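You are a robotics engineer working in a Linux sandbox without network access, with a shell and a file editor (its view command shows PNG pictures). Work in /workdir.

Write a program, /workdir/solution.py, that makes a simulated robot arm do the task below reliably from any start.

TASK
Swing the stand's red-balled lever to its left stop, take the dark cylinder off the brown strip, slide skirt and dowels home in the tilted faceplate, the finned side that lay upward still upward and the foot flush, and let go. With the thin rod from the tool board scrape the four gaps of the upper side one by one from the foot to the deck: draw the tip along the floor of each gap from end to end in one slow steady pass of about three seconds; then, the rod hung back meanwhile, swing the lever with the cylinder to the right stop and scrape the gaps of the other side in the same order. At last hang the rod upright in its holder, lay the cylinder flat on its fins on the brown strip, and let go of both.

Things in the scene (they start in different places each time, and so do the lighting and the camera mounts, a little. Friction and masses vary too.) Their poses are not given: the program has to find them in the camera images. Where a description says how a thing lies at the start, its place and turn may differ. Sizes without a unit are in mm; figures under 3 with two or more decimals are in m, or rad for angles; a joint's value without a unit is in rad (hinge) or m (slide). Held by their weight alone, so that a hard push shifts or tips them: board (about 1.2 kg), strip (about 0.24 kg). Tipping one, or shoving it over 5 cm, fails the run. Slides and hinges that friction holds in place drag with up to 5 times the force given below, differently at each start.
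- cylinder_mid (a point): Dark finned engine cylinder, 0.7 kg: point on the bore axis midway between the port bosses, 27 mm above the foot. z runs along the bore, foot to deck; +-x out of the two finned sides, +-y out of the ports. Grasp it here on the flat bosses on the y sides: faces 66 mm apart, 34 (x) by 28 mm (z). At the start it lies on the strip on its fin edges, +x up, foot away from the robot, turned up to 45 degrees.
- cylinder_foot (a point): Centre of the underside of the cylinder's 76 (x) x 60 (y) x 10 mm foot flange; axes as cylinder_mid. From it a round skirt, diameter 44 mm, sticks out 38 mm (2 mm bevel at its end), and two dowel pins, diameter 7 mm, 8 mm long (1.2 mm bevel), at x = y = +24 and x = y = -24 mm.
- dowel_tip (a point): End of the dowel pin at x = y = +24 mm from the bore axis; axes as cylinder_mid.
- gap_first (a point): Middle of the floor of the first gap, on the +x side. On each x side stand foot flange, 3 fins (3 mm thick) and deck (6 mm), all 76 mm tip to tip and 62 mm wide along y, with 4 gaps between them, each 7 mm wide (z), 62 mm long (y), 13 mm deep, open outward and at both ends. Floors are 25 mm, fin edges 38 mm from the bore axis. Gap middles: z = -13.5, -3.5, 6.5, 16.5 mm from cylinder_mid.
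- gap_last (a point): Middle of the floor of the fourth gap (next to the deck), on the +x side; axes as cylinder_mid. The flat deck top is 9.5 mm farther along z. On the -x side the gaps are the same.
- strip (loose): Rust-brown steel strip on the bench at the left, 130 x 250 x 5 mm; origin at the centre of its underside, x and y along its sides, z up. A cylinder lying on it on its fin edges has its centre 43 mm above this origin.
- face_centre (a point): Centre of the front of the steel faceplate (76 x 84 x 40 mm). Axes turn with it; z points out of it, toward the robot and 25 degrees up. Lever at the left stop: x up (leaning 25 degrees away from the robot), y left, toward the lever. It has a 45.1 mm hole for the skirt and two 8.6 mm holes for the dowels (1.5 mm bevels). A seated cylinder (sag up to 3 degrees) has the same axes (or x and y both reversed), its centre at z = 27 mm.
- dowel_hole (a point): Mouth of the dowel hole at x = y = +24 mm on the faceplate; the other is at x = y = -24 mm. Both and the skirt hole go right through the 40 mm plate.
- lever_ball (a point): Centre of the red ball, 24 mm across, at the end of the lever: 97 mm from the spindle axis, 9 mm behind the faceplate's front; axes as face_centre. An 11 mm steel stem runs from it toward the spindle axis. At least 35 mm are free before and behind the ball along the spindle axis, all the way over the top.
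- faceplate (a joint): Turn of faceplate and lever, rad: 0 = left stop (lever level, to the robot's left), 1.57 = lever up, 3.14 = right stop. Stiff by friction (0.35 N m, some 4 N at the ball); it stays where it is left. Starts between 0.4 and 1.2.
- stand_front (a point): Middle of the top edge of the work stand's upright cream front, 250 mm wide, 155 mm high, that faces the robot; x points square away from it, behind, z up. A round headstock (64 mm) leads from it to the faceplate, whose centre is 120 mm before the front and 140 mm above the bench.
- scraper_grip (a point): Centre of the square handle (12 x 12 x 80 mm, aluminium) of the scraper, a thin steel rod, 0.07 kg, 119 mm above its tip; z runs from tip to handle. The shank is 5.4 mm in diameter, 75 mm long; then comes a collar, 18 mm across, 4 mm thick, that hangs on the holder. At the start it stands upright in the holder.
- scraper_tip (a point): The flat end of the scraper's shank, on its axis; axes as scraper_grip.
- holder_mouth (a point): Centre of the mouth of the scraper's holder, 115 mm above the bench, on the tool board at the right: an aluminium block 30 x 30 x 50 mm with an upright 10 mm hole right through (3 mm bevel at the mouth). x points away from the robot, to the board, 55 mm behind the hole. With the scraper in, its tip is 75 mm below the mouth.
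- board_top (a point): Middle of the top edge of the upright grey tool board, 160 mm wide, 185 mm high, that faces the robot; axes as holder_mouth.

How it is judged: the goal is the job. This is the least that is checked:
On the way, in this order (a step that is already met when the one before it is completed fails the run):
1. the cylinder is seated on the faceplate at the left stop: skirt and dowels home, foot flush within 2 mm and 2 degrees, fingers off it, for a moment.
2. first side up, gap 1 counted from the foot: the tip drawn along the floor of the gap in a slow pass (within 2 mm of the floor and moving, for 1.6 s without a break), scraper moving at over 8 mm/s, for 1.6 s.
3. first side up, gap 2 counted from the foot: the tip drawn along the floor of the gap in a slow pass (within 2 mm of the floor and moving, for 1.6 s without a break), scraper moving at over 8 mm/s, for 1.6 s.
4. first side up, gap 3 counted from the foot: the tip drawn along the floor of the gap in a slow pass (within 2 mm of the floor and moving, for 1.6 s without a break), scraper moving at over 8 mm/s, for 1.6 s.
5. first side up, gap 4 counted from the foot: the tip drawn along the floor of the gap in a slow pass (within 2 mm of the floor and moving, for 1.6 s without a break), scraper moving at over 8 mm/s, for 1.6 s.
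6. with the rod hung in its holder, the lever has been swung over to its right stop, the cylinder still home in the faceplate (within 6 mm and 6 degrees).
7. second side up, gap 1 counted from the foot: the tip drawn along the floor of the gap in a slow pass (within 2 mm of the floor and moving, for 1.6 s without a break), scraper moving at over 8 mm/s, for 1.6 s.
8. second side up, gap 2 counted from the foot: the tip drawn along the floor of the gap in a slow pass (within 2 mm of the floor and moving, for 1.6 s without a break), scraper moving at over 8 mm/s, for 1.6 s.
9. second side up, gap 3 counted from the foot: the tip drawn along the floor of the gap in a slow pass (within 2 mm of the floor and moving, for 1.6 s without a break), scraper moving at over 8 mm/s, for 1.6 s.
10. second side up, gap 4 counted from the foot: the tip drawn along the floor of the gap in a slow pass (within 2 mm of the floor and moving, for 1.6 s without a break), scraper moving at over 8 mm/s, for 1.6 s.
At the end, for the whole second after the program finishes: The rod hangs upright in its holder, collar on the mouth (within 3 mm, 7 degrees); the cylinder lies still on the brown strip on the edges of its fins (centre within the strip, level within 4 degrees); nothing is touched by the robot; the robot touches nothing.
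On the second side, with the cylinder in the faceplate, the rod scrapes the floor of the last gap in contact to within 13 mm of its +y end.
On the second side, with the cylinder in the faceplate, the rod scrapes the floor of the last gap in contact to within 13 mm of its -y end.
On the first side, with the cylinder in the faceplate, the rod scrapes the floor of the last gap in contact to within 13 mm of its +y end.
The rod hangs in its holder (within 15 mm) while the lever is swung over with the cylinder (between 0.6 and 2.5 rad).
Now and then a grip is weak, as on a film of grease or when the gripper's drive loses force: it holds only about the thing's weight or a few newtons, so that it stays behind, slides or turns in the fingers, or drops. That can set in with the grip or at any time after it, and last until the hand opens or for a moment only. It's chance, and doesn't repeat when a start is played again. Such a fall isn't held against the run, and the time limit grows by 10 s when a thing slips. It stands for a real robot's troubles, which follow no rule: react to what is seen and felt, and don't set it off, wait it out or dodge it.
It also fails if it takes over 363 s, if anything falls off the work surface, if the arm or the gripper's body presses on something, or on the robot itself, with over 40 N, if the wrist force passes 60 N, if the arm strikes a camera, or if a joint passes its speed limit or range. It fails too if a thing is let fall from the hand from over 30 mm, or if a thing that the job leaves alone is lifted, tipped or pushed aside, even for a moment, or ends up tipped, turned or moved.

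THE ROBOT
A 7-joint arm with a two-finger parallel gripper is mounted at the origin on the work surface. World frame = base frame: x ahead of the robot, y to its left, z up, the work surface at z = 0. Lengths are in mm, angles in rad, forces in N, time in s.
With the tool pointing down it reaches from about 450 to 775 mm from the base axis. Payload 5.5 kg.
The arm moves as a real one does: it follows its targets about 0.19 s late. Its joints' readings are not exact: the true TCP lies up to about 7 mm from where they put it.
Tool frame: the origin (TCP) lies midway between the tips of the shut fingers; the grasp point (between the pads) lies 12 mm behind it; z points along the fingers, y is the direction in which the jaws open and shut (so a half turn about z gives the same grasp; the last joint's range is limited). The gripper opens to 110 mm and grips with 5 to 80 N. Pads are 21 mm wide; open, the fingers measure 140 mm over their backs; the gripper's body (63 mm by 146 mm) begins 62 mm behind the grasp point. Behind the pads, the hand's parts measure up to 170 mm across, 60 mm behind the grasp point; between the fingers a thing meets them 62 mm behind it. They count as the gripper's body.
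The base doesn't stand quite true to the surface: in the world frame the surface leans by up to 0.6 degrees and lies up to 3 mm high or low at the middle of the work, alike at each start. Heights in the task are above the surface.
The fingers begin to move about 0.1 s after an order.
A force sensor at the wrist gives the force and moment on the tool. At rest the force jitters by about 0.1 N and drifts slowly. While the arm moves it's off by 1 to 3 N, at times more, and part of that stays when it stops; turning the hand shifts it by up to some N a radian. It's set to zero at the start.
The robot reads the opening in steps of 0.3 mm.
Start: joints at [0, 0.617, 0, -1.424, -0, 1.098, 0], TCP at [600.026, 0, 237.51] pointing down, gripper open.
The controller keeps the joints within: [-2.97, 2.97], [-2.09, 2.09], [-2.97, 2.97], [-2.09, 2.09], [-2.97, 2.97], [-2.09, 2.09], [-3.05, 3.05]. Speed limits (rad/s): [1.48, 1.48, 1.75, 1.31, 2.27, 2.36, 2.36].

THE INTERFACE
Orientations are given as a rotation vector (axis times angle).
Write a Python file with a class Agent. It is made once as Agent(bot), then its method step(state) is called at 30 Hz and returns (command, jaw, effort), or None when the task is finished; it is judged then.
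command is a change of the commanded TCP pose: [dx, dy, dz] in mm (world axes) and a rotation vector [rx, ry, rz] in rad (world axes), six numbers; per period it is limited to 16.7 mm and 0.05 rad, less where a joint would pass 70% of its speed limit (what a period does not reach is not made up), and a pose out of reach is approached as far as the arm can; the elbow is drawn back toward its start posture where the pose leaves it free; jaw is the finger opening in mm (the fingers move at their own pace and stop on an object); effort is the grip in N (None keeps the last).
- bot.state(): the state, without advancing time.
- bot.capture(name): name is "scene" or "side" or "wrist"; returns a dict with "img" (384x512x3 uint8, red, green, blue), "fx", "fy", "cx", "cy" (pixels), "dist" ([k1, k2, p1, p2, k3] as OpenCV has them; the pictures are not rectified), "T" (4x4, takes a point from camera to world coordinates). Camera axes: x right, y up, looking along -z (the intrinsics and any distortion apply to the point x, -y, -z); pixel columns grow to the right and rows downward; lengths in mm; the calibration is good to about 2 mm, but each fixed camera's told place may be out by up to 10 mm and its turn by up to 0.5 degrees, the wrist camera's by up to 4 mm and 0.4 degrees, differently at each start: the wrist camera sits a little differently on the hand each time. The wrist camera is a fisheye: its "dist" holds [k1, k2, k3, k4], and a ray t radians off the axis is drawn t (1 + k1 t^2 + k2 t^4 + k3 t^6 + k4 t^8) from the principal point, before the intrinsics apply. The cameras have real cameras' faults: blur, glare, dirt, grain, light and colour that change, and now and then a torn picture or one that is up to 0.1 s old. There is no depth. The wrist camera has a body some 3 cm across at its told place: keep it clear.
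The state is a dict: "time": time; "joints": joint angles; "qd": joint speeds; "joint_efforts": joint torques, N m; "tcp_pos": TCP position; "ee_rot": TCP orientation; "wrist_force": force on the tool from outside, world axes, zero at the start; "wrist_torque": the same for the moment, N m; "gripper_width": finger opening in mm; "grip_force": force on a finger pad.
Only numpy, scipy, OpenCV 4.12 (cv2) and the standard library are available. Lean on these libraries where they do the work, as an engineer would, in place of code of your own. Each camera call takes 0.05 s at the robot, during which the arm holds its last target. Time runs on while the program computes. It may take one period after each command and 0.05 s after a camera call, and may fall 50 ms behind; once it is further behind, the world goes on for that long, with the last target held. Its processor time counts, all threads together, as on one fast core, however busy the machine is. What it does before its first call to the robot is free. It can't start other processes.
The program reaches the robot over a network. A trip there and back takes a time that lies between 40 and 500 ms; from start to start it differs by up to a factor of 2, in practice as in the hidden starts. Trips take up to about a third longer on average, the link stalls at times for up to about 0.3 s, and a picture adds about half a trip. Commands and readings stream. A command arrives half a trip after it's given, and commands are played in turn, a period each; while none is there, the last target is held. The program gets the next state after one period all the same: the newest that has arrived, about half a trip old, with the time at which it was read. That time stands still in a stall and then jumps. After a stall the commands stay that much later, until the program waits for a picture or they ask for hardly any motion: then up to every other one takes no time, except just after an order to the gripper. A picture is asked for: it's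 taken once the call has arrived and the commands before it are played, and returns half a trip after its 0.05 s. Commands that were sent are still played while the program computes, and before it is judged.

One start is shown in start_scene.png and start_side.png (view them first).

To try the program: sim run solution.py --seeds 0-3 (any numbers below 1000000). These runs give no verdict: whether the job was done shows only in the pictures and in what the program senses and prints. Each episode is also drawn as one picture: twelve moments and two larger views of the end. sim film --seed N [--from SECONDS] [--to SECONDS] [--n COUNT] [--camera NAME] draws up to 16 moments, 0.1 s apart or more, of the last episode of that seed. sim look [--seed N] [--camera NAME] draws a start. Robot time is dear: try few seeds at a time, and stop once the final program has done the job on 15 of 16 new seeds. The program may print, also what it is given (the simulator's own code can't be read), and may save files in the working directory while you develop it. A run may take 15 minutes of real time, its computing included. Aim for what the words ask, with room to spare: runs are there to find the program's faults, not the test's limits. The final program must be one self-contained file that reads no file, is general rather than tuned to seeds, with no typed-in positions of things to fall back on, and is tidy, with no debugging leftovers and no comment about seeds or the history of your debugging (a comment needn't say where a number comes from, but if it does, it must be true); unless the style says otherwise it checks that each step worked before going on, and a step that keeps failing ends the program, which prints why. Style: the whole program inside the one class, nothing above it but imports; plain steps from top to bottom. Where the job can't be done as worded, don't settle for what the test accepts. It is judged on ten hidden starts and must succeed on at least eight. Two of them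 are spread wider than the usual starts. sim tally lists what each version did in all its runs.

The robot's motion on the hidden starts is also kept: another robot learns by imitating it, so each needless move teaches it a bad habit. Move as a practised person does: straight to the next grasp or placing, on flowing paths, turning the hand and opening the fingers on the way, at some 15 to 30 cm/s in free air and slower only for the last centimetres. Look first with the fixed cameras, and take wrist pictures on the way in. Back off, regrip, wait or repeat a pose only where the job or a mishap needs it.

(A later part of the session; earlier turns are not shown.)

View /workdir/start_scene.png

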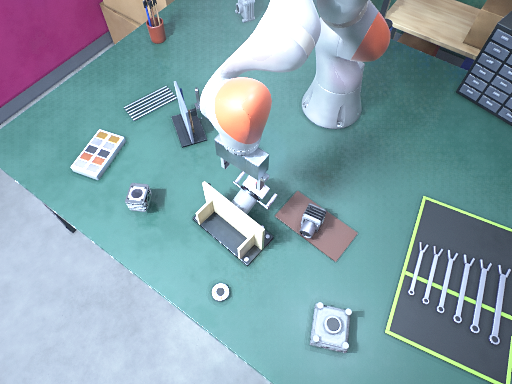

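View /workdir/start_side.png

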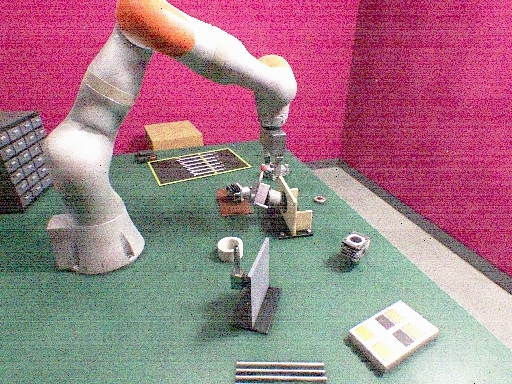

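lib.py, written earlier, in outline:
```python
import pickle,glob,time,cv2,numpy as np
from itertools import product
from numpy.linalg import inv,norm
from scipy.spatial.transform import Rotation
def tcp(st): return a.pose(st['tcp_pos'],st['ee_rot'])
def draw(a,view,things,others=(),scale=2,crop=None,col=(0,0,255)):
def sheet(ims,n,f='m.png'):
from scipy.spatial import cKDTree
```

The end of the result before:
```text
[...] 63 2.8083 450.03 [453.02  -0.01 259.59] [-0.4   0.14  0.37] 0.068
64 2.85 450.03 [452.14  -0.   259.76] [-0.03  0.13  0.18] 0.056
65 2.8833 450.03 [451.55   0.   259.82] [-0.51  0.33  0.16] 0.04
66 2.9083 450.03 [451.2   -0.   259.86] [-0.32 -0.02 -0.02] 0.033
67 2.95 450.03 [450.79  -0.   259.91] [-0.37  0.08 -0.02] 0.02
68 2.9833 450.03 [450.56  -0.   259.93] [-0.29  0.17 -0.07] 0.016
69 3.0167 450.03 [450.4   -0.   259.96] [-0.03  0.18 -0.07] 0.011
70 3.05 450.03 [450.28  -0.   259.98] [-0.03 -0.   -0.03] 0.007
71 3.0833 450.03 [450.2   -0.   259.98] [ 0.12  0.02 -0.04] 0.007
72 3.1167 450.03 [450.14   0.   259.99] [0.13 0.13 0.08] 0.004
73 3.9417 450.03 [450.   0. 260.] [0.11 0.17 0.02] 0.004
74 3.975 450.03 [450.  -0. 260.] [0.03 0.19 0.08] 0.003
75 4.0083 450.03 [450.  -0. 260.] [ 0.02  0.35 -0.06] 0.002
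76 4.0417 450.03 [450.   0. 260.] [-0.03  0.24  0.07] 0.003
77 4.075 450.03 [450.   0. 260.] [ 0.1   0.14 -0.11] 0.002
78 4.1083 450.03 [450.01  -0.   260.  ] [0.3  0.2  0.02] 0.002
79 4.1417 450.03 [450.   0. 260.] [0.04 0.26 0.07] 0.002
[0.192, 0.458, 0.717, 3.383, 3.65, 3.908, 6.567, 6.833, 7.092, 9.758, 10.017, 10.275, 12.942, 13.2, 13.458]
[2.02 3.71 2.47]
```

```bash
cd /workdir; python3 - <<'E'
s=open('vis.txt').read()
s=s.replace("""            reach = np.median(norm(self.apply(shape['inverse'].mean(0), own_eye)[None], axis=1))
            reach = max(reach, np.median([norm(own_eye - part['T'][:3, 3]) for part in shape['parts']]))
""","""            reach = np.median([norm(own_eye - part['T'][:3, 3]) for part in shape['parts']])
""")
open('vis.txt','w').write(s)
E
cat > head.txt <<'E'
from collections import deque
from itertools import product

import cv2
import numpy as np
from numpy.linalg import inv, norm
from scipy.ndimage import uniform_filter1d
from scipy.spatial.transform import Rotation


class Agent:
    """Seats an engine cylinder in a work stand, scrapes its fin gaps on both sides and clears up.

    The job is a generator that yields one command per period. Things are found by fitting edge
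    models to the pictures. Poses are 4x4 matrices in mm.
    """

    DT = 1 / 30
    GAPS = (-13.5, -3.5, 6.5, 16.5)     # gap middles along the bore
    FLOOR, FIN_TOP = 25.0, 38.0         # from the bore axis
    ROD_GRIP = 110.0                    # from the rod's tip to where it is held

    def __init__(self, bot):
        cv2.setNumThreads(1)
        self.bot = bot
        self.random = np.random.default_rng(0)
        self.build_shapes()
        self.states = deque(maxlen=400)
        self.jaw, self.effort = 110.0, 40.0
        self.things = {}                # name -> pose of what stands or lies about
        self.load = self.held = None    # name of the thing in the hand, its pose in the tool frame
        self.job = self.run()

    def step(self, state):
        self.state = state
        if not self.states or state['time'] > self.states[-1]['time']:
            self.states.append(state)
        try:
            return next(self.job, None)
        except RuntimeError as reason:
            print(f'Stopped at {state["time"]:.0f} s: {reason}')
            return None

    # ------------------------------------------------------------------ the job

    def run(self):
        self.survey()
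        yield from self.swing_lever(0.0)
        yield from self.pick_cylinder()
        yield from self.seat_cylinder()
        yield from self.take_rod()
        yield from self.scrape_side()
        yield from self.hang_rod()
        yield from self.swing_lever(np.pi)
        yield from self.take_rod()
        yield from self.scrape_side()
        yield from self.hang_rod()
        yield from self.unseat_cylinder()
        yield from self.lay_cylinder()
        yield from self.travel([self.pose((0, 0, 90)) @ self.target])
        yield from self.wait(0.3)

    def say(self, *words):
        print(f'{self.state["time"]:6.1f}', *words)

    def survey(self):
        self.target = self.tcp()
        scene, side, wrist = (self.picture(name) for name in ('scene', 'side', 'wrist'))
        self.calibrate(wrist)
        stand, score = self.find([scene, wrist], [wrist], 'stand', np.eye(4), (-30, 30, 5), self.grid((500, 820), (-200, 240), 12), 12, (8, 8, 3, .008, .008, .05))
        self.things['stand'] = stand
        self.set_lever(self.ball_angle([scene, side, wrist]))
        self.align(scene)
        self.scene = scene
        self.say('stand', stand[:3, 3], score, self.angle)

    def swing_lever(self, stop):
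        yield from self.go(self.at_ball(self.angle, 55), jaw=50)
        view = yield from self.look()
        self.see_stand(view, 0.1)
        yield from self.travel([self.at_ball(self.angle)], 130)
        yield from self.close(25)
        if 'strip' not in self.things:
            self.find_cylinder(self.scene)
        yield from self.closed()
        self.say('ball', self.state['gripper_width'])
        sense = np.sign(stop - self.angle)
        zero, give, angle, rate = self.force(4), np.zeros(3), self.angle, 0.0
        drag = []
        while sense * (angle - stop) < 0.1:
            left = sense * (stop - angle)
            rate = min(rate + 2.0 * self.DT, 0.9, max(0.04, 2.2 * (left - 0.03)))
            angle += sense * rate * self.DT
            x, y, _ = (inv(self.face()) @ self.tcp() @ (0, 0, -12, 1))[:3]
            along = self.face()[:3, :3] @ np.array([y, -x, 0]) * sense / np.hypot(x, y)
            force = self.force() - zero
            across = force - along * (force @ along)
            give += 0.1 * self.DT * self.soften(across, 3)
            drag.append(-force @ along)
            if left < 0.1 and drag[-1] > np.median(drag) + 8:
                break
            yield self.command(self.pose(give) @ self.at_ball(angle))
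        self.say('swung', angle, give, np.median(drag), drag[-1])
        yield from self.travel([self.pose(give) @ self.at_ball(angle - sense * 0.015)], 20, ease=0.1)
        yield from self.release(50)
        self.set_lever(stop)
        yield from self.travel([self.at_ball(stop, 40)])
        view = yield from self.look()
        self.see_stand(view, 0.05)

    def pick_cylinder(self):
        grasp = self.things['cylinder'] @ self.on_cylinder
        yield from self.go(self.pose((0, 0, 85)) @ grasp, jaw=95)
        view = yield from self.look()
        T = self.things['cylinder']
        T, score = self.find([view], [view], 'cylinder', self.pose(-T[:3, 3]) @ T, (-15, 15, 5), T[:3, 3] + self.grid((-27, 27), (-27, 27), 3), 3, (2, 2, 2, .04, .008, .008))
        self.say('cylinder', T[:3, 3] - self.things['cylinder'][:3, 3], score)
        self.things['cylinder'] = T
        grasp = T @ self.on_cylinder
        yield from self.travel([self.pose((0, 0, 55)) @ grasp, grasp], 150)
        yield from self.close(70)
        self.find_board([self.picture('scene'), self.picture('side')])
        yield from self.closed()
        self.hold('cylinder')
        self.say('gripped', self.state['gripper_width'])

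    def seat_cylinder(self):
        yield from self.go(self.face() @ self.pose((0, 0, 27 + 38 + 14)) @ inv(self.held), out=(0, 0, 50))
        view = yield from self.look()
        self.see_load(view, (2, .5, 2, .01, .03, .01))
        self.see_stand(view, 0.01)
        seat = self.things['rotor'] @ self.pose((0, 0, 27))
        zero = self.force(4)
        yield from self.travel([seat @ self.pose((0, 0, 42)) @ inv(self.held)], 40)
        depth, give, axis = 42.0, np.zeros(3), seat[:3, 2]
        while depth > -6:
            force = self.force() - zero
            if force @ axis > 12:
                break
            give += 0.1 * self.DT * self.soften(force - axis * (force @ axis), 1.5)
            depth -= self.DT * (5 if depth > 33 or depth < 10 else 15)
            yield self.command(self.pose(give) @ seat @ self.pose((0, 0, depth)) @ inv(self.held))
        self.say('seated', depth, give, force)
        yield from self.wait(0.3)
        yield from self.release(90)
        yield from self.travel([self.target @ self.pose((0, 0, -60))])
        view = yield from self.look()
        self.see_seated(view)

    def take_rod(self):
        board = self.things['board']
        upright = board @ self.pose((0, 0, 40))
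        grip = inv(self.pose((0, 0, self.ROD_GRIP - 12), (0, np.pi, 0)))
        yield from self.go(self.pose((0, 0, 85)) @ upright @ self.pose(r=(0, 0, -np.pi / 2)) @ grip, jaw=45)
        view = yield from self.look()
        self.see_board(view)
        board = self.things['board']
        shape = self.shapes['rod']
        fits = []
        for yaw in np.radians(np.arange(-135, -45, 15)):
            T = board @ self.pose((0, 0, 40), (0, 0, yaw))
            q, score, _ = self.fit([view], lambda q: [(shape, self.nudged(T, q))], (1.5, 1.5, .3, .005, .005, .1), self.around('rod'), 6)
            fits.append((score, yaw + q[5], self.nudged(T, q), q))
        score, yaw, rod, q = max(fits, key=lambda f: f[0])
        self.say('rod', score, np.degrees(yaw), q, np.array([f[0] for f in fits]))
        self.things['rod'] = rod
        yield from self.travel([self.pose((0, 0, 60)) @ rod @ grip, rod @ grip], 150)
        yield from self.close(60)
        yield from self.closed()
        self.hold('rod')
        self.held = self.pose((self.held[0, 3], 0, self.held[2, 3]), (0, np.pi, 0))
        self.say('gripped', self.state['gripper_width'])

    def at_gap(self, height, y, z):
        """Hand pose that puts the rod's tip at this place on the seated cylinder."""
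        return self.things['cylinder'] @ self.axes((height, y, z), (0, 0, -1), (1, 0, 0)) @ inv(self.held)

    def scrape_side(self):
        end = 28.5
        yield from self.go(self.at_gap(self.FIN_TOP + 10, -end, self.GAPS[0]), out=(0, 0, 105))
        view = yield from self.look()
        self.see_seated(view)
        self.see_load(view, (1.5, .3, 1.5, .006, .02, .01))
        axes = self.things['cylinder'][:3, :3]
        floor, shift = self.FLOOR, 0.0
        for i, z in enumerate(self.GAPS):
            y = -end * (-1) ** i
            yield from self.travel([self.at_gap(self.FIN_TOP + 4, y, z + shift)], 60)
            yield from self.wait(0.3)
            zero = self.force(4)
            height = self.FIN_TOP + 4
            while height > floor - 5:
                force = (self.force() - zero) @ axes
                if force[0] > 2:
                    break
                height -= self.DT * (12 if self.FIN_TOP - 4 > height > floor + 3 else 3)
                yield self.command(self.at_gap(height, y, z + shift))
            self.say('floor', height, force)
            height += 0.5
            for n in range(100):
                force = (self.force() - zero) @ axes
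                height += self.DT * 0.1 * (force[0] - 4)
                shift += self.DT * 0.1 * self.soften(force[2:], 1)[0]
                y += (-1) ** i * 2 * end / 100
                yield self.command(self.at_gap(height, y, z + shift))
            self.say('pass', height, shift, force)
            yield from self.travel([self.at_gap(self.FIN_TOP + 6, y, z + shift)], 60)

    def hang_rod(self):
        def over(height):
            return self.things['board'] @ self.pose((0, 0, 40 + height), (0, 0, -np.pi / 2)) @ inv(self.held)
        yield from self.go(over(95), out=self.face()[:3, 0] * 20, into=(0, 0, 20))
        view = yield from self.look()
        self.see_load(view, (1.5, .3, 1.5, .006, .02, .01))
        self.see_board(view)
        zero = self.force(4)
        yield from self.travel([over(80), over(4)], 80)
        height = 4
        while height > -5 and (self.force() - zero)[2] < 2:
            height -= 4 * self.DT
            yield self.command(over(height))
        self.say('hung', height, self.force() - zero)
        yield from self.release(45)
        yield from self.travel([self.pose((0, 0, 75)) @ self.target])

    def unseat_cylinder(self):
        grasp = self.things['cylinder'] @ self.on_cylinder
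        yield from self.go(grasp @ self.pose((0, 0, -70)), jaw=90)
        view = yield from self.look()
        self.see_seated(view)
        yield from self.travel([self.things['cylinder'] @ self.on_cylinder], 130)
        zero = self.force(4) + (0, 0, -6.9)
        yield from self.close(70)
        yield from self.closed()
        self.hold('cylinder')
        start, axis, give, out = self.target, self.face()[:3, 2], np.zeros(3), 0.0
        while out < 46:
            force = self.force() - zero
            give += 0.1 * self.DT * self.soften(force - axis * (force @ axis), 1.5)
            out += self.DT * min(5 + 3 * out, 40)
            yield self.command(self.pose(give + axis * out) @ start)
        self.say('out', give)

    def lay_cylinder(self):
        place = self.things['strip'] @ self.lying
        yield from self.go(self.pose((0, 0, 8)) @ place @ inv(self.held), out=self.face()[:3, 2] * 15, into=(0, 0, 50))
        view = yield from self.look()
        self.see_load(view, (2, .5, 2, .01, .03, .01))
        zero = self.force(4)
        height = 8
        while height > -10 and (self.force() - zero)[2] < 4:
            height -= 5 * self.DT
            yield self.command(self.pose((0, 0, height)) @ place @ inv(self.held))
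        self.say('laid', height, self.force() - zero)
        yield from self.release(90)

    # ------------------------------------------------------------------ finding things

    def face(self):
        """The faceplate's frame with the lever at the left stop."""
        return self.things['stand'] @ self.face_on_stand

    def set_lever(self, angle):
        self.angle = angle
        self.things['rotor'] = self.face() @ self.pose(r=(0, 0, -angle))

    def at_ball(self, angle, above=0.0):
        """Hand pose for the ball, the jaws along the spindle so that the ball can turn in them."""
        centre = (97 * np.sin(angle) - 12 + above, 97 * np.cos(angle), -9)
        return self.face() @ self.axes(centre, (0, 0, -1), (-1, 0, 0))

    def around(self, *but):
        """Shapes and poses of all known things but the named ones."""
        return [(self.shapes[name], T) for name, T in self.things.items() if name not in but]

    def picture(self, name):
        view = self.prepare(self.bot.capture(name))
        view.update(fixed=name != 'wrist', robot=[])
        self.state = self.bot.state()
        if name == 'wrist' and hasattr(self, 'mount'):
            self.mount_view(view)
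        return view

    def mount_view(self, view):
        view['hand'] = view['T'] @ inv(self.told_mount)
        view['T'] = view['hand'] @ self.mount
        view['robot'] = [(self.hand_shape(self.state['gripper_width']), view['hand'])]
        if self.load:
            view['robot'].append((self.shapes[self.load], view['hand'] @ self.held))

    def look(self):
        yield from self.wait(0.2)
        view = self.picture('wrist')
        if norm(self.tcp()[:3, 3] - self.target[:3, 3]) > 1:
            self.say('OFF TARGET', self.tcp()[:3, 3] - self.target[:3, 3])
        return view

    def calibrate(self, view):
        """Find where the wrist camera really sits from where it sees the fingers."""
        self.told_mount = inv(self.tcp()) @ view['T']
        fingers = self.hand_shape(self.state['gripper_width'])
        q, score, _ = self.fit([view], lambda q: [(fingers, view['T'] @ inv(self.nudged(self.told_mount, q)))],
                               (2, 2, 2, .003, .003, .003), reach=14)
        self.mount = self.nudged(self.told_mount, q)
        self.mount_view(view)

    def find(self, coarse, fine, name, rest, yaws, spots, pitch, sigma, count=4):
        shape = self.shapes[name]
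        turns = [self.pose(r=(0, 0, np.radians(a))) @ rest for a in range(yaws[0], yaws[1] + 1, yaws[2])]
        fits = []
        for T in self.scan(coarse, shape, turns, spots, pitch, count):
            reach = int(np.clip(1.2 * pitch * fine[0]['fx'] / norm(fine[0]['T'][:3, 3] - T[:3, 3]), 4, 16))
            q, score, _ = self.fit(fine, lambda q: [(shape, self.nudged(T, q))], sigma, (), reach)
            fits.append((self.nudged(T, q), score))
        return max(fits, key=lambda found: found[1])

    def align(self, view):
        """Shift a fixed camera so that it agrees with the wrist camera about the stand."""
        stand = self.things['stand']
        q, _, _ = self.fit([view], lambda q: [(self.shapes['stand'], self.pose((*q, 0)) @ stand)], (10, 10), reach=8)
        view['T'] = self.pose((*-q, 0)) @ view['T']

    def ball_angle(self, views):
        angles = np.arange(-0.1, 3.25, 0.02)
        points = self.apply(self.face(), np.column_stack([97 * np.sin(angles), 97 * np.cos(angles), angles * 0 - 9]))
        total = 0
        for view in views:
            r, g, b = cv2.split(view['smooth'])
            red = np.maximum(r - g - 1.5 * abs(g - b), 0) / (r + g + b + 60)
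            pixel = self.project(view, points)
            red = cv2.blur(red, (5, 5) if view['fixed'] else (21, 21))
            total = total + self.inside(pixel) * cv2.remap(red, np.float32([pixel]), None, cv2.INTER_LINEAR)[0]
        return angles[total.argmax()]

    def find_cylinder(self, scene):
        r, g, b = cv2.split(cv2.GaussianBlur(scene['smooth'], (0, 0), 1))
        rust = np.clip((r - np.maximum(g, 0.9 * b) - abs(g - b)) / (r + g + b + 60) * 1500, 0, 60)
        brown = {key: value for key, value in scene.items() if isinstance(key, str)}
        brown.update(smooth=cv2.merge([rust] * 3), grain=2.0)
        strip, score = self.find([brown], [brown, scene], 'strip', np.eye(4), (-40, 40, 5), self.grid((280, 760), (80, 540), 12), 12, (8, 8, .1, 1e-4, 1e-4, .05), 3)
        cylinder, s2 = self.find([scene], [scene], 'cylinder', self.lying, (-60, 60, 10), self.apply(strip, self.grid((-56, 56), (-112, 112), 4)), 4, (1, 5, 5, .1, 1e-4, 1e-4), 6)
        self.things.update(strip=strip, cylinder=cylinder)
        self.say('strip', strip[:3, 3], score, cylinder[:3, 3], s2)

    def find_board(self, views):
        for view in views:
            self.align(view)
        board, score = self.find(views, views, 'board', np.eye(4), (-72, 6, 6), self.grid((300, 720), (-500, -60), 12), 12, (8, 8, 2, .002, .002, .05), 3)
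        self.things['board'] = board
        self.things['rod'] = board @ self.pose((0, 0, 40))
        self.say('board', board[:3, 3], score, (inv(self.things['stand']) @ board)[:3, 3])

    def see_stand(self, view, doubt):
        stand, angle, face = self.things['stand'], self.angle, self.face()
        seated = 'cylinder' in self.things and norm(self.things['cylinder'][:3, 3] - face[:3, 3]) < 50
        def place(q):
            F = self.nudged(face, q)
            return [(self.shapes['stand'], F @ inv(self.face_on_stand)), (self.shapes['rotor'], F @ self.pose(r=(0, 0, -angle - q[6])))]
        q, score, sd = self.fit([view], place, (2.5, 2.5, 2.5, .005, .005, .005, doubt), self.around('stand', 'rotor'), 14)
        self.things['stand'] = place(q)[0][1]
        self.set_lever(angle + q[6])
        if seated:
            self.things['cylinder'] = self.face() @ self.pose((0, 0, 27))
        self.say('see stand', q, round(score, 2), sd, self.angle)

    def see(self, view, name, sigma, reach=12):
        T = self.things[name]
        q, score, sd = self.fit([view], lambda q: [(self.shapes[name], self.nudged(T, q))], sigma, self.around(name), reach)
        self.things[name] = self.nudged(T, q)
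        self.say('see', name, q, round(score, 2), sd)

    def see_seated(self, view):
        self.see_stand(view, 0.02)
        self.see(view, 'cylinder', (.7, .7, 1.5, .01, .015, .015))

    def see_board(self, view):
        self.see(view, 'board', (6, 6, 3, .005, .005, .04), 20)

    def see_load(self, view, sigma):
        bare = dict(view, robot=view['robot'][:1])
        middle = self.pose((0, 0, -12))
        def moved(q):
            return self.nudged(middle, q) @ inv(middle) @ self.held
        q, score, sd = self.fit([bare], lambda q: [(self.shapes[self.load], view['hand'] @ moved(q))], sigma, (), 12)
        self.held = moved(q)
        self.say('see load', q, round(score, 2), sd)

    # ------------------------------------------------------------------ moving

    def tcp(self):
        return self.pose(self.state['tcp_pos'], self.state['ee_rot'])

    def force(self, count=2):
        return np.mean([self.states[-i]['wrist_force'] for i in range(1, min(count, len(self.states)) + 1)], 0)

    @staticmethod
    def soften(force, band):
        """What is left of a force beyond a dead band."""
        return force * max(0.0, 1 - band / (norm(force) + 1e-9))

    def command(self, T):
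        change = [*(T[:3, 3] - self.target[:3, 3]), *self.turn(T @ inv(self.target))]
        self.target = T
        return change, self.jaw, self.effort

    def wait(self, seconds):
        for _ in range(round(seconds / self.DT)):
            yield self.command(self.target)

    def close(self, effort):
        self.jaw, self.effort = 0.0, effort
        yield from self.wait(0.07)

    def closed(self):
        """Wait until the fingers have come to rest."""
        for _ in range(75):
            yield self.command(self.target)
            recent = [self.states[-i] for i in range(1, 4)]
            if np.ptp([s['gripper_width'] for s in recent]) < 0.4 and recent[-1]['grip_force'] > 1:
                return

    def hold(self, name):
        self.load, self.held = name, inv(self.target) @ self.things.pop(name)

    def release(self, opening):
        if self.load:
            self.things[self.load] = self.tcp() @ self.held
        self.load, self.jaw = None, opening
        width = self.state['gripper_width']
        for _ in range(45):
            yield self.command(self.target)
            if self.state['gripper_width'] > min(width + 5, opening - 1):
                return

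    def joints(self, poses):
        """Joint angles for poses, the elbow up; the third joint is left out."""
        poses = np.asarray(poses)
        wrist = poses[:, :3, 3] - 284 * poses[:, :3, 2] - (0, 0, 360)
        q1 = np.arctan2(wrist[:, 1], wrist[:, 0])
        q4 = np.arccos(np.clip(((wrist ** 2).sum(1) - 420 ** 2 - 400 ** 2) / (2 * 420 * 400), -1, 1))
        q2 = (np.arctan2(np.hypot(wrist[:, 0], wrist[:, 1]), wrist[:, 2])
              - np.arctan2(400 * np.sin(q4), 420 + 400 * np.cos(q4)))
        R = Rotation.from_euler('ZY', np.column_stack([q1, q2 + q4])).inv().as_matrix() @ poses[:, :3, :3]
        return np.column_stack([q1, q2, q4, np.arctan2(R[:, 1, 2], R[:, 0, 2]), np.arccos(np.clip(R[:, 2, 2], -1, 1)),
                                np.arctan2(R[:, 2, 1], -R[:, 2, 0])])

    def plan(self, goals, speed, ease):
        """One pose per period along a smoothed path through the goals."""
        knots = np.array([self.target] + list(goals))
        quats = Rotation.from_matrix(knots[:, :3, :3]).as_quat()
        quats[1:] *= np.cumprod(np.sign((quats[1:] * quats[:-1]).sum(1)))[:, None]
        rows = np.column_stack([knots[:, :3, 3], quats])

        def between(at, marks, rows):
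            return np.column_stack([np.interp(at, marks, column) for column in rows.T])

        def poses(rows):
            out = np.tile(np.eye(4), (len(rows), 1, 1))
            out[:, :3, 3], out[:, :3, :3] = rows[:, :3], Rotation.from_quat(rows[:, 3:]).as_matrix()
            return out

        rows = between(np.arange(10 * len(goals) + 1) / 10, np.arange(len(knots)), rows)
        change = np.diff(rows, axis=0)
        speeds = np.repeat(np.broadcast_to(speed, len(goals)), 10)
        top = 0.58 * np.array([1.48, 1.48, 1.31, 2.27, 2.36, 2.36])
        times = np.max([norm(change[:, :3], axis=1) / speeds, 2 * norm(change[:, 3:], axis=1) / 1.25,
                        (abs(np.diff(np.unwrap(self.joints(poses(rows)), axis=0), axis=0)) / top).max(1)], 0)
        marks = np.concatenate([[0], np.cumsum(times + 1e-6)])
        half = max(1, round(ease / self.DT / 4))
        rows = between(np.arange(1 - 2 * half, marks[-1] / self.DT + 2 * half + 1) * self.DT, marks, rows)
        for _ in range(2):
            rows = uniform_filter1d(rows, 2 * half + 1, axis=0, mode='nearest')
        return poses(rows)

    def travel(self, goals, speed=250, ease=0.3):
        for T in self.plan(goals, speed, ease):
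            yield self.command(T)

    def clearance(self, poses, opening, but=()):
        """Per pose, the least distance from hand, camera and load to the known things."""
        probes = [(x, y, -74, 0) for x in (-32, 0, 32) for y in np.linspace(-80, 80, 11)]
        probes += [(x, y, -100, 0) for x in (-32, 32) for y in (-74, -37, 0, 37, 74)]
        probes += [(x, side * (opening / 2 + 7), z, 8) for x in (-4, 4) for side in (-1, 1) for z in (-7, -25, -45)]
        probes += [(*self.mount[:3, 3], 22), (*self.mount[:3, 3] + (25, 0, 0), 20)]
        if self.load:
            probes += [(*self.apply(self.held, p[:3]), p[3]) for p in self.probes[self.load]]
        probes = np.array(probes, float)
        points = (poses[:, :3, :3] @ probes[:, :3].T + poses[:, :3, 3:]).astype(np.float32)
        least = np.full(len(poses), 999.0)
        for shape, T in self.around('strip', *but):
            M = (shape['inverse'] @ inv(T)).astype(np.float32)[:, None, :3]
            beyond = abs(M[..., :3] @ points + M[..., 3:]) - shape['core'][:, None, :, None].astype(np.float32)
            distance = norm(np.maximum(beyond, 0), axis=2) + np.minimum(beyond.max(2), 0)
            least = np.minimum(least, (distance - probes[:, 3]).min((0, 2)))
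        return least

    def go(self, goal, jaw=None, out=None, into=None):
        """Travel to the goal on the lowest arc that clears the known things."""
        self.jaw = self.jaw if jaw is None else jaw
        first = self.target if out is None else self.pose(out) @ self.target
        last = goal if into is None else self.pose(into) @ goal
        opening = self.state['gripper_width'] if self.load else max(self.state['gripper_width'], self.jaw)
        change = self.turn(last @ inv(first))

        def part_way(share, rise, back):
            T = self.pose(r=change * share) @ first
            T[:3, 3] = first[:3, 3] + share * (last[:3, 3] - first[:3, 3]) + (-back, 0, rise)
            return T

        shares = np.linspace(0, 1, 17)
        options = []
        for rise, back in ((0, 0), (20, 0), (0, 30), (40, 0), (30, 40), (70, 0), (0, 70), (70, 60), (110, 0), (150, 0)):
            arc = np.array([part_way(s * s * (3 - 2 * s), *(np.sin(np.pi * s) * np.array([rise, back]))) for s in shares])
            room = self.clearance(arc, opening)
            need = np.minimum(18, np.minimum(room[0] - 1 + 60 * shares, room[-1] - 1 + 60 * (1 - shares)))
            lack = max((need - room).max(), 0) + 500 * max(self.joints(arc)[:, 2].max() - 2.06, 0)
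            options.append((lack, arc))
            if lack <= 0:
                break
        lack, arc = min(options, key=lambda option: option[0])
        self.say('go', len(options), round(lack, 1), room[[0, -1]])
        yield from self.travel(list(arc) + [goal], ease=0.4)

    # ------------------------------------------------------------------ models

    def build_shapes(self):
        box, post = self.box, self.post
        lean = np.radians(25)
        face = self.face_on_stand = self.axes((-120, 0, 140), (0, 1, 0), (-np.cos(lean), 0, np.sin(lean)))
        self.lying = self.axes((0, 0, 43), (0, 1, 0), (-1, 0, 0))
        self.on_cylinder = self.axes((-13, 0, -2), (0, 1, 0), (-1, 0, 0))
        stand = [box((-49.7, 79), (-124.6, 124.6), (0, 10)), box((0, 11.3), (-124.5, 124.5), (10, 154.4)),
                 post((0, 0, -130), (0, 0, -52.8), 32, rims=(), frame=face),
                 post((0, 0, -52.8), (0, 0, -44.9), 37, frame=face),
                 box((-16, -10), (-75.5, 75.5), (-54.3, -48.2), frame=face)]
        for s in (-1, 1):
            stand += [box((11.3, 79.4), (s * 85.3, s * 94.5), (10, 94.5)),
                      post((-35.7, s * 110, 10), (-35.7, s * 110, 17), 7, rims=(1,)),
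                      post((-12, s * 68.5, -48.2), (-12, s * 68.5, -1.6), 3.9, rims=(1,), frame=face)]
        rotor = [box((-37.8, 37.8), (-41.8, 41.8), (-39.8, 0)), post((0, 0, -1), (0, 0, 0), 23.6, rims=(1,)),
                 post((0, 42, -9), (0, 90, -9), 5.4, rims=()), self.sphere((0, 97, -9), 11.7, 2)]
        board = [box((55, 64), (-79.5, 79.5), (9, 185)), box((6.6, 103), (-79, 79), (0, 9)),
                 box((-15, 15), (-15, 15), (65, 115), 1.5), box((15, 55), (-6, 6), (71, 99.5))]
        rod = [box((-6, 6), (-6, 6), (79, 159)), post((0, 0, 75), (0, 0, 79), 9),
               post((0, 0, 0), (0, 0, 75), 2.7, rims=(-1,))]
        cylinder = [box((-38, 38), (-30, 30), (-27, -17), corner=5), box((-38, 38), (-31, 31), (20, 26), corner=5),
                    box((-25, 25), (-25, 25), (-17, 20), 0), box((-17, 17), (-33, 33), (-14, 14), 0.5),
                    post((0, 0, -64), (0, 0, -27), 22, rims=(-1,))]
        cylinder += [box((-38, 38), (-31, 31), (z - 1.5, z + 1.5), corner=5) for z in (-8.5, 1.5, 11.5)]
        cylinder += [post((s * 24, s * 24, -35), (s * 24, s * 24, -27), 3.5, 0.5, rims=(-1,)) for s in (-1, 1)]
        strip = [box((-65, 65), (-125, 125), (0, 4.5))]
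        self.shapes = {name: self.shape(parts) for name, parts in dict(
            stand=stand, rotor=rotor, board=board, rod=rod, cylinder=cylinder, strip=strip).items()}
        self.probes = dict(rod=[(0, 0, z, 3) for z in range(3, 90, 12)],
                           cylinder=[(x, y, z, 4) for x in (-35, 0, 35) for y in (-28, 0, 28) for z in (-24, 0, 23)]
                           + [(x, y, -57, 8) for x, y in ((15, 0), (-15, 0), (0, 15), (0, -15))])

    def hand_shape(self, opening):
        parts = [self.box((-31.5, 31.5), (-74, 74), (-130, -84), 0)]
        for s in (-1, 1):
            parts += [self.box((-10.3, 10.3), (s * opening / 2, s * (opening / 2 + 3)), (-26, 0)),
                      self.box((-10.2, 10.2), (s * (opening / 2 + 3.2), s * (opening / 2 + 14.7)), (-60, 0.4))]
        return self.shape(parts)

E
cat > wrap.txt <<'E'


import pickle, time, traceback
np.set_printoptions(precision=3, suppress=True, linewidth=200)
Base = Agent
class Agent(Base):
    def __init__(s, bot):
        s.L = []; s.P = []; s.FITS = []; s.M = []
        class B:
            def capture(_, n):
                c = bot.capture(n); c['id'] = len(s.P); s.P.append(dict(c, name=n, st=bot.state(), k=len(s.L))); return c
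            def state(_): return bot.state()
        Base.__init__(s, B())
    def say(s, *w):
        s.M.append((len(s.L), w)); print(f'{s.state["time"]:6.1f}', *[round(x, 3) if isinstance(x, float) else x for x in w])
    def fit(s, views, place, sigma, others=(), reach=12, start=None):
        r = Base.fit(s, views, place, sigma, others, reach, start)
        nm = lambda sh: next((k for k, v in s.shapes.items() if v is sh), 'hand')
        s.FITS.append(dict(ids=[v['id'] for v in views], Ts=[v['T'] for v in views], hand=views[0].get('hand'), things=[(nm(a), T) for a, T in place(r[0])], prior=[(nm(a), T) for a, T in place(r[0]*0)],
                           others=[(nm(a), T) for a, T in list(others) + views[0]['robot']], score=r[1], t=s.state['time'], sigma=sigma))
        return r
    def step(s, st):
        try: r = Base.step(s, st)
        except Exception: print(traceback.format_exc()); r = None
        s.L.append((st, s.target, s.jaw, s.load))
        if r is None or st['time'] > 355:
            tag = int(s.P[0]['T'][0, 3] * 1000); print('tag', tag)
            pickle.dump(dict(P=s.P, L=s.L, FITS=s.FITS, M=s.M), open(f'/workdir/d/run_{tag}.pkl', 'wb')); return None
        return r
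E
cat > mk.sh <<'E'
cd /workdir; cat head.txt vis.txt | sed -e :a -e '/^\n*$/{$d;N;ba' -e '}' > solution.py; cat solution.py wrap.txt > dev.py
E
sh mk.sh; time sim run dev.py --seeds 2
```

```text
seed 2: stopped at 12.75 s: the force at the wrist passed 60 N (12.75 s, 0.49 s of it while the program computed)
  peaks (forces smoothed over 0.04 s; joint_speed as a share of its limit): {'wrist_N': 60.51, 'joint_speed': 0.52}
  printed:
       0.6 stand [589.93   24.895  -1.229] 0.703 0.82
       0.6 go 1 0 [71.85  53.191]
       3.0 see stand [ 1.977 -0.136  1.192 -0.    -0.008 -0.006  0.06 ] 0.72 [0.424 0.244 0.16  0.002 0.002 0.003 0.009] 0.88
       3.8 strip [374.549 247.474  -0.   ] 0.688 [382.109 317.56   43.027] 0.637
       4.1 ball 22.968
       8.0 swung -0.025 [0.021 0.323 0.338] 3.177 11.944
       9.3 see stand [ 0.51  -0.005 -0.465  0.003 -0.003 -0.003 -0.004] 0.76 [0.394 0.189 0.13  0.002 0.002 0.003 0.007] -0.004
       9.3 go 1 0 [32.287 39.599]
      11.3 cylinder [-8.722  0.878  1.733] 0.819
      12.7 board [ 564.807 -204.632   -0.973] 0.811 [   0.513 -232.014   -2.03 ]
seed 2 drawn, picture: /workdir/pics/film_28_2.png
1 run

real	0m12.754s
user	0m0.025s
sys	0m0.011s
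```

```bash
cd /workdir; cat > wrap.txt <<'E'


import pickle, time, traceback, os
np.set_printoptions(precision=3, suppress=True, linewidth=200)
Base = Agent
class Agent(Base):
    def put(s, k, x):
        pickle.dump((k, x), s.f); s.f.flush()
    def __init__(s, bot):
        s.nl = s.np = 0; s.f = None
        class B:
            def capture(_, n):
                c = bot.capture(n); c['id'] = s.np; s.np += 1
                if s.f is None:
                    tag = int(c['T'][0, 3] * 1000); print('tag', tag)
                    p = f'/workdir/d/run_{tag}.pkl'
                    if os.path.exists(p): os.rename(p, f'/workdir/d/old_{tag}_{int(time.time())}.pkl')
                    s.f = open(p, 'wb')
                s.put('P', dict(c, name=n, st=bot.state(), k=s.nl)); return c
            def state(_): return bot.state()
        Base.__init__(s, B())
    def say(s, *w):
        s.put('M', (s.nl, w)); print(f'{s.state["time"]:6.1f}', *[round(x, 3) if isinstance(x, float) else x for x in w])
    def fit(s, views, place, sigma, others=(), reach=12, start=None):
        r = Base.fit(s, views, place, sigma, others, reach, start)
        nm = lambda sh: next((k for k, v in s.shapes.items() if v is sh), 'hand')
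        s.put('F', dict(ids=[v['id'] for v in views], Ts=[v['T'] for v in views], hand=views[0].get('hand'), things=[(nm(a), T) for a, T in place(r[0])], prior=[(nm(a), T) for a, T in place(r[0]*0)],
                           others=[(nm(a), T) for a, T in list(others) + views[0]['robot']], score=r[1], t=s.state['time'], sigma=sigma))
        return r
    def step(s, st):
        try: r = Base.step(s, st)
        except Exception: print(traceback.format_exc()); r = None
        s.put('L', (st, s.target, s.jaw, s.load)); s.nl += 1
        return r
E
sim film --seed 2 --from 11.3 --to 12.8 --n 12 --camera wrist
```

View /workdir/pics/film_28_2.png

```text
picture: /workdir/pics/part_0_2.png
```

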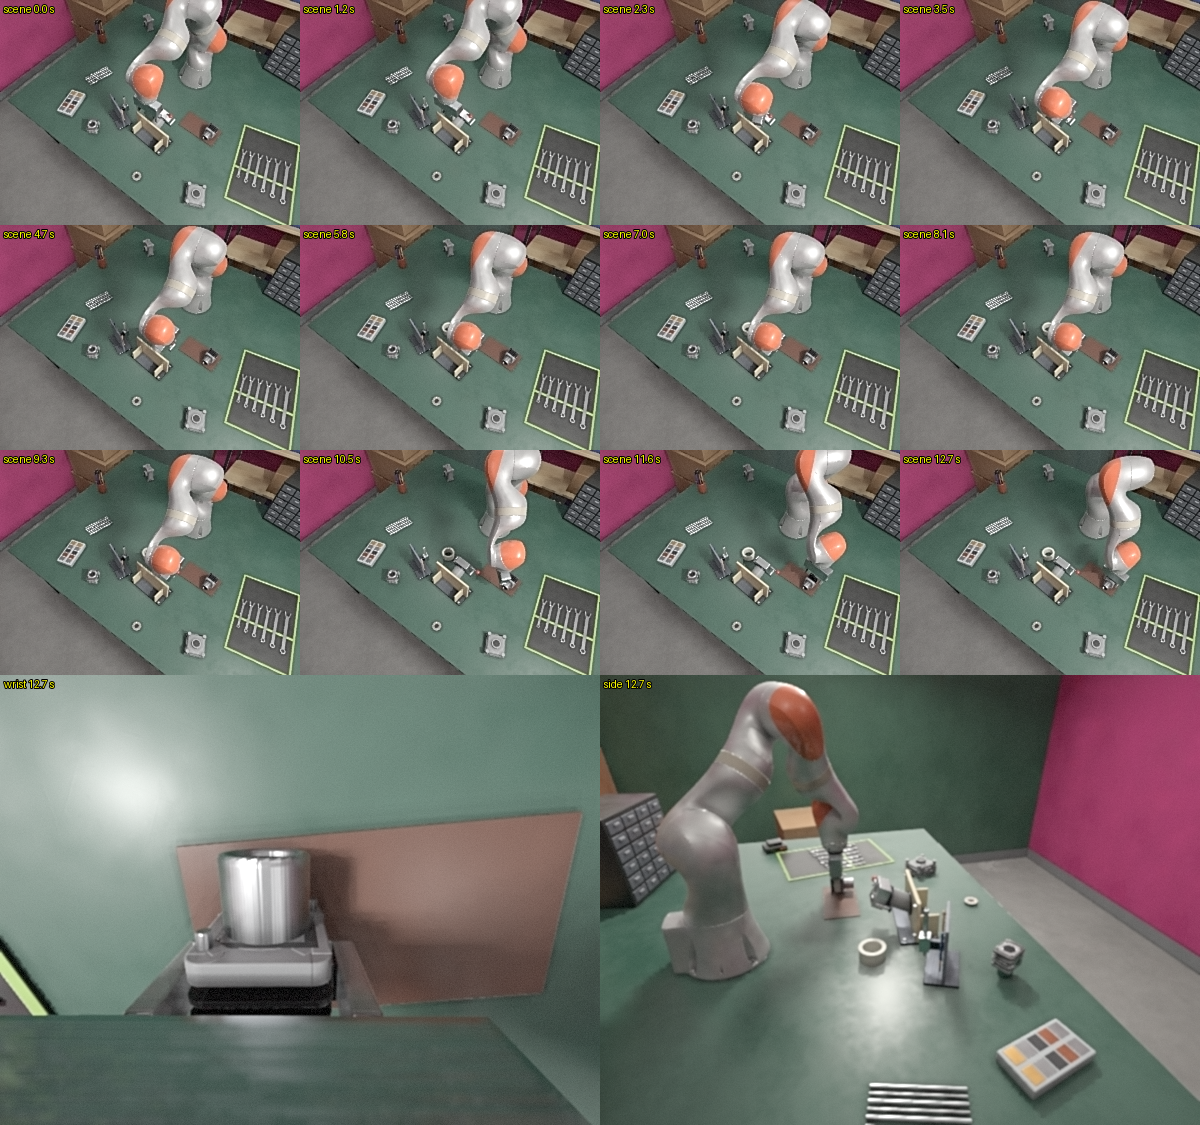

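```bash
cd /workdir; python3 - <<'E'
s=open('head.txt').read()
s=s.replace("""        self.jaw, self.effort = 0.0, effort
""","""        yield from self.arrive(1.0)
        self.jaw, self.effort = 0.0, effort
""")
s=s.replace("""    def close(self, effort):""","""    def arrive(self, tolerance):
        for _ in range(30):
            if norm(self.state['tcp_pos'] - self.target[:3, 3]) < tolerance:
                return
            yield self.command(self.target)

    def close(self, effort):""")
open('head.txt','w').write(s)
E
cat > an.py <<'E'
import pickle,sys,glob,cv2,numpy as np,importlib
sys.path.insert(0,'/workdir')
from numpy.linalg import inv,norm
import solution
from lib import draw,sheet,bundle
np.set_printoptions(precision=2,suppress=True,linewidth=200)
A=solution.Agent(None)
def rd(tag):
    f=open(tag if str(tag).endswith('pkl') else f'/workdir/d/run_{tag}.pkl','rb');R=dict(P=[],L=[],F=[],M=[])
    try:
        while 1:k,x=pickle.load(f);R[k].append(x)
    except Exception:pass
    return R
def vw(R,f,i=0):
    p=R['P'][f['ids'][i]];v=A.prepare(dict(p));v['T']=f['Ts'][i];v['fixed']=p['name']!='wrist';v['robot']=[];v['hand']=f['hand'];return v
def sh(R,f,l):return [(A.shapes[n] if n!='hand' else A.hand_shape(R['P'][f['ids'][0]]['st']['gripper_width']),T) for n,T in l]
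def fits(R,t0=0,t1=999,scale=2):
    by={}
    for f in R['F']:
        if t0<=f['t']<=t1 and R['P'][f['ids'][0]]['name']=='wrist':
            d=by.setdefault(f['ids'][0],{});k=f['things'][0][0]
            if k not in d or f['score']>d[k]['score']:d[k]=f
    out=[]
    for i,d in by.items():
        im=cv2.resize(R['P'][i]['img'][...,::-1],None,fx=scale,fy=scale,interpolation=cv2.INTER_CUBIC)
        for n,f in enumerate(d.values()):
            e=A.visible(vw(R,f),sh(R,f,f['things']),sh(R,f,f['others']),6)
            for p in e['pixel']: cv2.circle(im,tuple(((p+.5)*scale*8-4).astype(int)),7,[(0,0,255),(0,255,255),(255,0,255)][n%3],-1,cv2.LINE_AA,3)
        cv2.putText(im,f"{i} t={f['t']:.1f} "+' '.join(f"{k} {f['score']:.2f}" for k,f in d.items()),(5,im.shape[0]-10),0,.6,(255,255,255),1);out.append(im)
    return out
def trace(R,t0,t1,every=2,axes=None):
    for s,T,j,l in [x for x in R['L'] if t0<=x[0]['time']<=t1][::every]:
        M=T[:3,:3] if axes is None else axes
        print(f"{s['time']:.2f}",T[:3,3]@M,'err',(s['tcp_pos']-T[:3,3])@M,'F',s['wrist_force']@M,'M',s['wrist_torque']@M,f"w{s['gripper_width']:.1f} g{s['grip_force']:.0f}")
E
sh mk.sh; time sim run dev.py --seeds 2
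```

```text
seed 2: ran (155.74 s, 0.71 s of it while the program computed)
  peaks (forces smoothed over 0.04 s; joint_speed as a share of its limit): {'wrist_N': 37.16, 'joint_speed': 0.52}
  printed:
    tag 1059157
       0.6 stand [589.93   24.895  -1.229] 0.703 0.82
       0.6 go 1 0 [71.85  53.191]
       3.0 see stand [ 1.977 -0.136  1.192 -0.    -0.008 -0.006  0.06 ] 0.72 [0.424 0.244 0.16  0.002 0.002 0.003 0.009] 0.88
       4.1 strip [374.549 247.474  -0.   ] 0.688 [382.109 317.56   43.027] 0.637
       4.5 ball 22.968
       8.5 swung -0.032 [-0.04   0.36   0.245] 11.179 19.525
       9.8 see stand [ 0.51  -0.017 -0.481  0.003 -0.003 -0.003 -0.005] 0.76 [0.395 0.189 0.131 0.002 0.002 0.003 0.007] -0.005
       9.8 go 1 0 [32.29  39.599]
      11.8 cylinder [-8.722  0.881  1.737] 0.814
      13.5 board [ 564.789 -204.745   -1.048] 0.809 [   0.477 -232.119   -2.108]
      13.8 gripped 65.772
      13.8 go 3 0 [121.197  14.25 ]
      16.0 see load [ 0.562 -0.067 -0.852 -0.002  0.01  -0.001] 0.56 [0.295 0.23  0.6   0.007 0.009 0.005]
      16.0 see stand [-0.166  0.619 -0.277 -0.001 -0.003 -0.002  0.002] 0.7 [0.296 0.16  0.085 0.002 0.002 0.004 0.007] -0.003
      17.8 seated 36.167 [-0.007  0.01  -0.018] [-10.91    2.156   4.763]
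      19.4 see stand [-1.037  0.074 -0.471  0.002  0.002  0.001 -0.006] 0.68 [0.515 0.22  0.168 0.002 0.004 0.004 0.008] -0.009
      19.4 see cylinder [0.091 0.143 0.016 0.    0.002 0.001] 0.14 [0.651 0.508 0.626 0.009 0.013 0.014]
      19.4 go 2 0 [18.44  37.361]
      21.8 see board [ 0.953 -0.633  0.514 -0.     0.    -0.013] 0.75 [0.347 0.502 0.933 0.004 0.003 0.005]
      21.8 rod 0.67 -104.351 [ 0.421 -0.399 -0.012 -0.     0.001  0.011] [0.508 0.6   0.67  0.598 0.534 0.465]
      23.4 gripped 11.832
      23.4 go 2 0 [30.238 10.77 ]
      25.7 see stand [-0.394 -0.555  0.959 -0.003  0.001 -0.002  0.003] 0.69 [0.698 0.375 0.416 0.002 0.003 0.003 0.011] -0.006
      25.7 see cylinder [ 0.011  0.006 -0.225 -0.     0.001 -0.   ] 0.24 [0.689 0.644 0.523 0.009 0.012 0.015]
      25.7 see load [ 0.442 -0.096  0.145  0.     0.006  0.   ] 0.7 [0.678 0.21  1.291 0.004 0.011 0.01 ]
      32.2 floor 20.0 [ 0.101  0.208 -0.037]
      35.5 pass 19.23 0.0 [0.138 0.198 0.009]
      42.8 floor 20.0 [0.203 0.007 0.038]
      46.1 pass 19.198 0.0 [-0.01  -0.05   0.114]
      53.5 floor 20.0 [ 0.126  0.226 -0.35 ]
      56.8 pass 19.148 0.0 [-0.094 -0.127 -0.104]
      64.1 floor 20.0 [ 0.252 -0.108 -0.252]
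      67.4 pass 19.201 0.0 [ 0.122  0.221 -0.115]
      68.1 go 1 0 [26.489 40.25 ]
      70.1 see load [ 0.054 -0.072  0.201 -0.    -0.002  0.   ] 0.71 [0.663 0.205 1.274 0.004 0.011 0.01 ]
      70.1 see board [-0.038 -0.426  0.462  0.    -0.001  0.005] 0.76 [0.363 0.485 0.979 0.004 0.003 0.004]
      73.0 hung -1.867 [-0.454  0.549  3.173]
      73.9 go 2 0 [25.086 35.664]
      76.1 see stand [ 0.693 -0.207 -0.355  0.003 -0.003  0.002  0.015] 0.77 [0.401 0.205 0.156 0.002 0.002 0.003 0.008] 0.009
      77.5 ball 22.968
      85.1 swung 3.218 [ 0.041 -2.501  2.832] 11.037 21.287
      86.5 see stand [-0.975  0.474  0.741  0.    -0.002 -0.002  0.003] 0.75 [0.679 0.44  0.302 0.003 0.003 0.004 0.01 ] 3.145
      86.5 go 2 0 [23.906 33.362]
      88.0 see board [ 0.11  -0.034  0.149 -0.001 -0.    -0.004] 0.74 [0.355 0.461 0.934 0.004 0.003 0.005]
      88.0 rod 0.666 -89.066 [ 0.511 -0.273 -0.011  0.     0.001  0.016] [0.56  0.516 0.661 0.666 0.56  0.569]
      89.6 gripped 11.484
      89.6 go 2 0 [30.239 10.77 ]
      91.8 see stand [ 0.472 -0.228 -0.233 -0.004  0.004 -0.    -0.003] 0.7 [0.648 0.334 0.365 0.002 0.002 0.003 0.01 ] 3.142
      91.8 see cylinder [ 0.004 -0.003 -0.37  -0.     0.002 -0.   ] 0.23 [0.686 0.619 0.537 0.009 0.012 0.015]
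      91.8 see load [ 0.06  -0.086  0.26  -0.     0.005  0.   ] 0.67 [0.705 0.219 1.304 0.004 0.011 0.01 ]
      98.3 floor 20.0 [ 0.378 -0.023  0.258]
     101.7 pass 19.214 0.0 [ 0.038 -0.106 -0.218]
     109.0 floor 20.0 [ 0.512 -0.02  -0.262]
     112.3 pass 19.208 0.0 [ 0.128 -0.062 -0.29 ]
     119.6 floor 20.0 [ 0.23  -0.144 -0.175]
     123.0 pass 19.242 0.0 [-0.008 -0.277 -0.26 ]
     130.2 floor 20.0 [ 0.261  0.067 -0.066]
     133.6 pass 19.263 0.0 [ 0.439  0.051 -0.282]
     134.3 go 1 0 [26.479 40.25 ]
     136.3 see load [-0.137 -0.038  0.207 -0.001 -0.001  0.   ] 0.67 [0.67  0.204 1.287 0.004 0.011 0.01 ]
     136.3 see board [-0.059  0.246 -0.295  0.001  0.     0.005] 0.75 [0.357 0.502 0.99  0.004 0.003 0.004]
     139.1 hung -1.333 [-1.317  1.486  2.936]
     140.0 go 1 0 [26.461 25.773]
     142.3 see stand [-0.048  0.389 -1.176 -0.002  0.002  0.001 -0.02 ] 0.74 [0.488 0.176 0.154 0.002 0.004 0.004 0.009] 3.122
     142.3 see cylinder [ 0.159  0.122  1.203 -0.    -0.004  0.001] 0.15 [0.663 0.483 0.639 0.009 0.013 0.014]
     147.6 out [0.346 0.021 0.745]
     147.6 go 1 0 [61.475 97.337]
     149.5 see load [-1.827 -0.009 -1.491  0.    -0.037  0.001] 0.12 [0.36  0.437 1.13  0.01  0.015 0.009]
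     153.1 laid -10.0 [ 0.209 -0.291  1.416]
seed 2 drawn, picture: /workdir/pics/film_29_2.png
1 run

real	1m45.047s
user	0m0.034s
sys	0m0.005s
```

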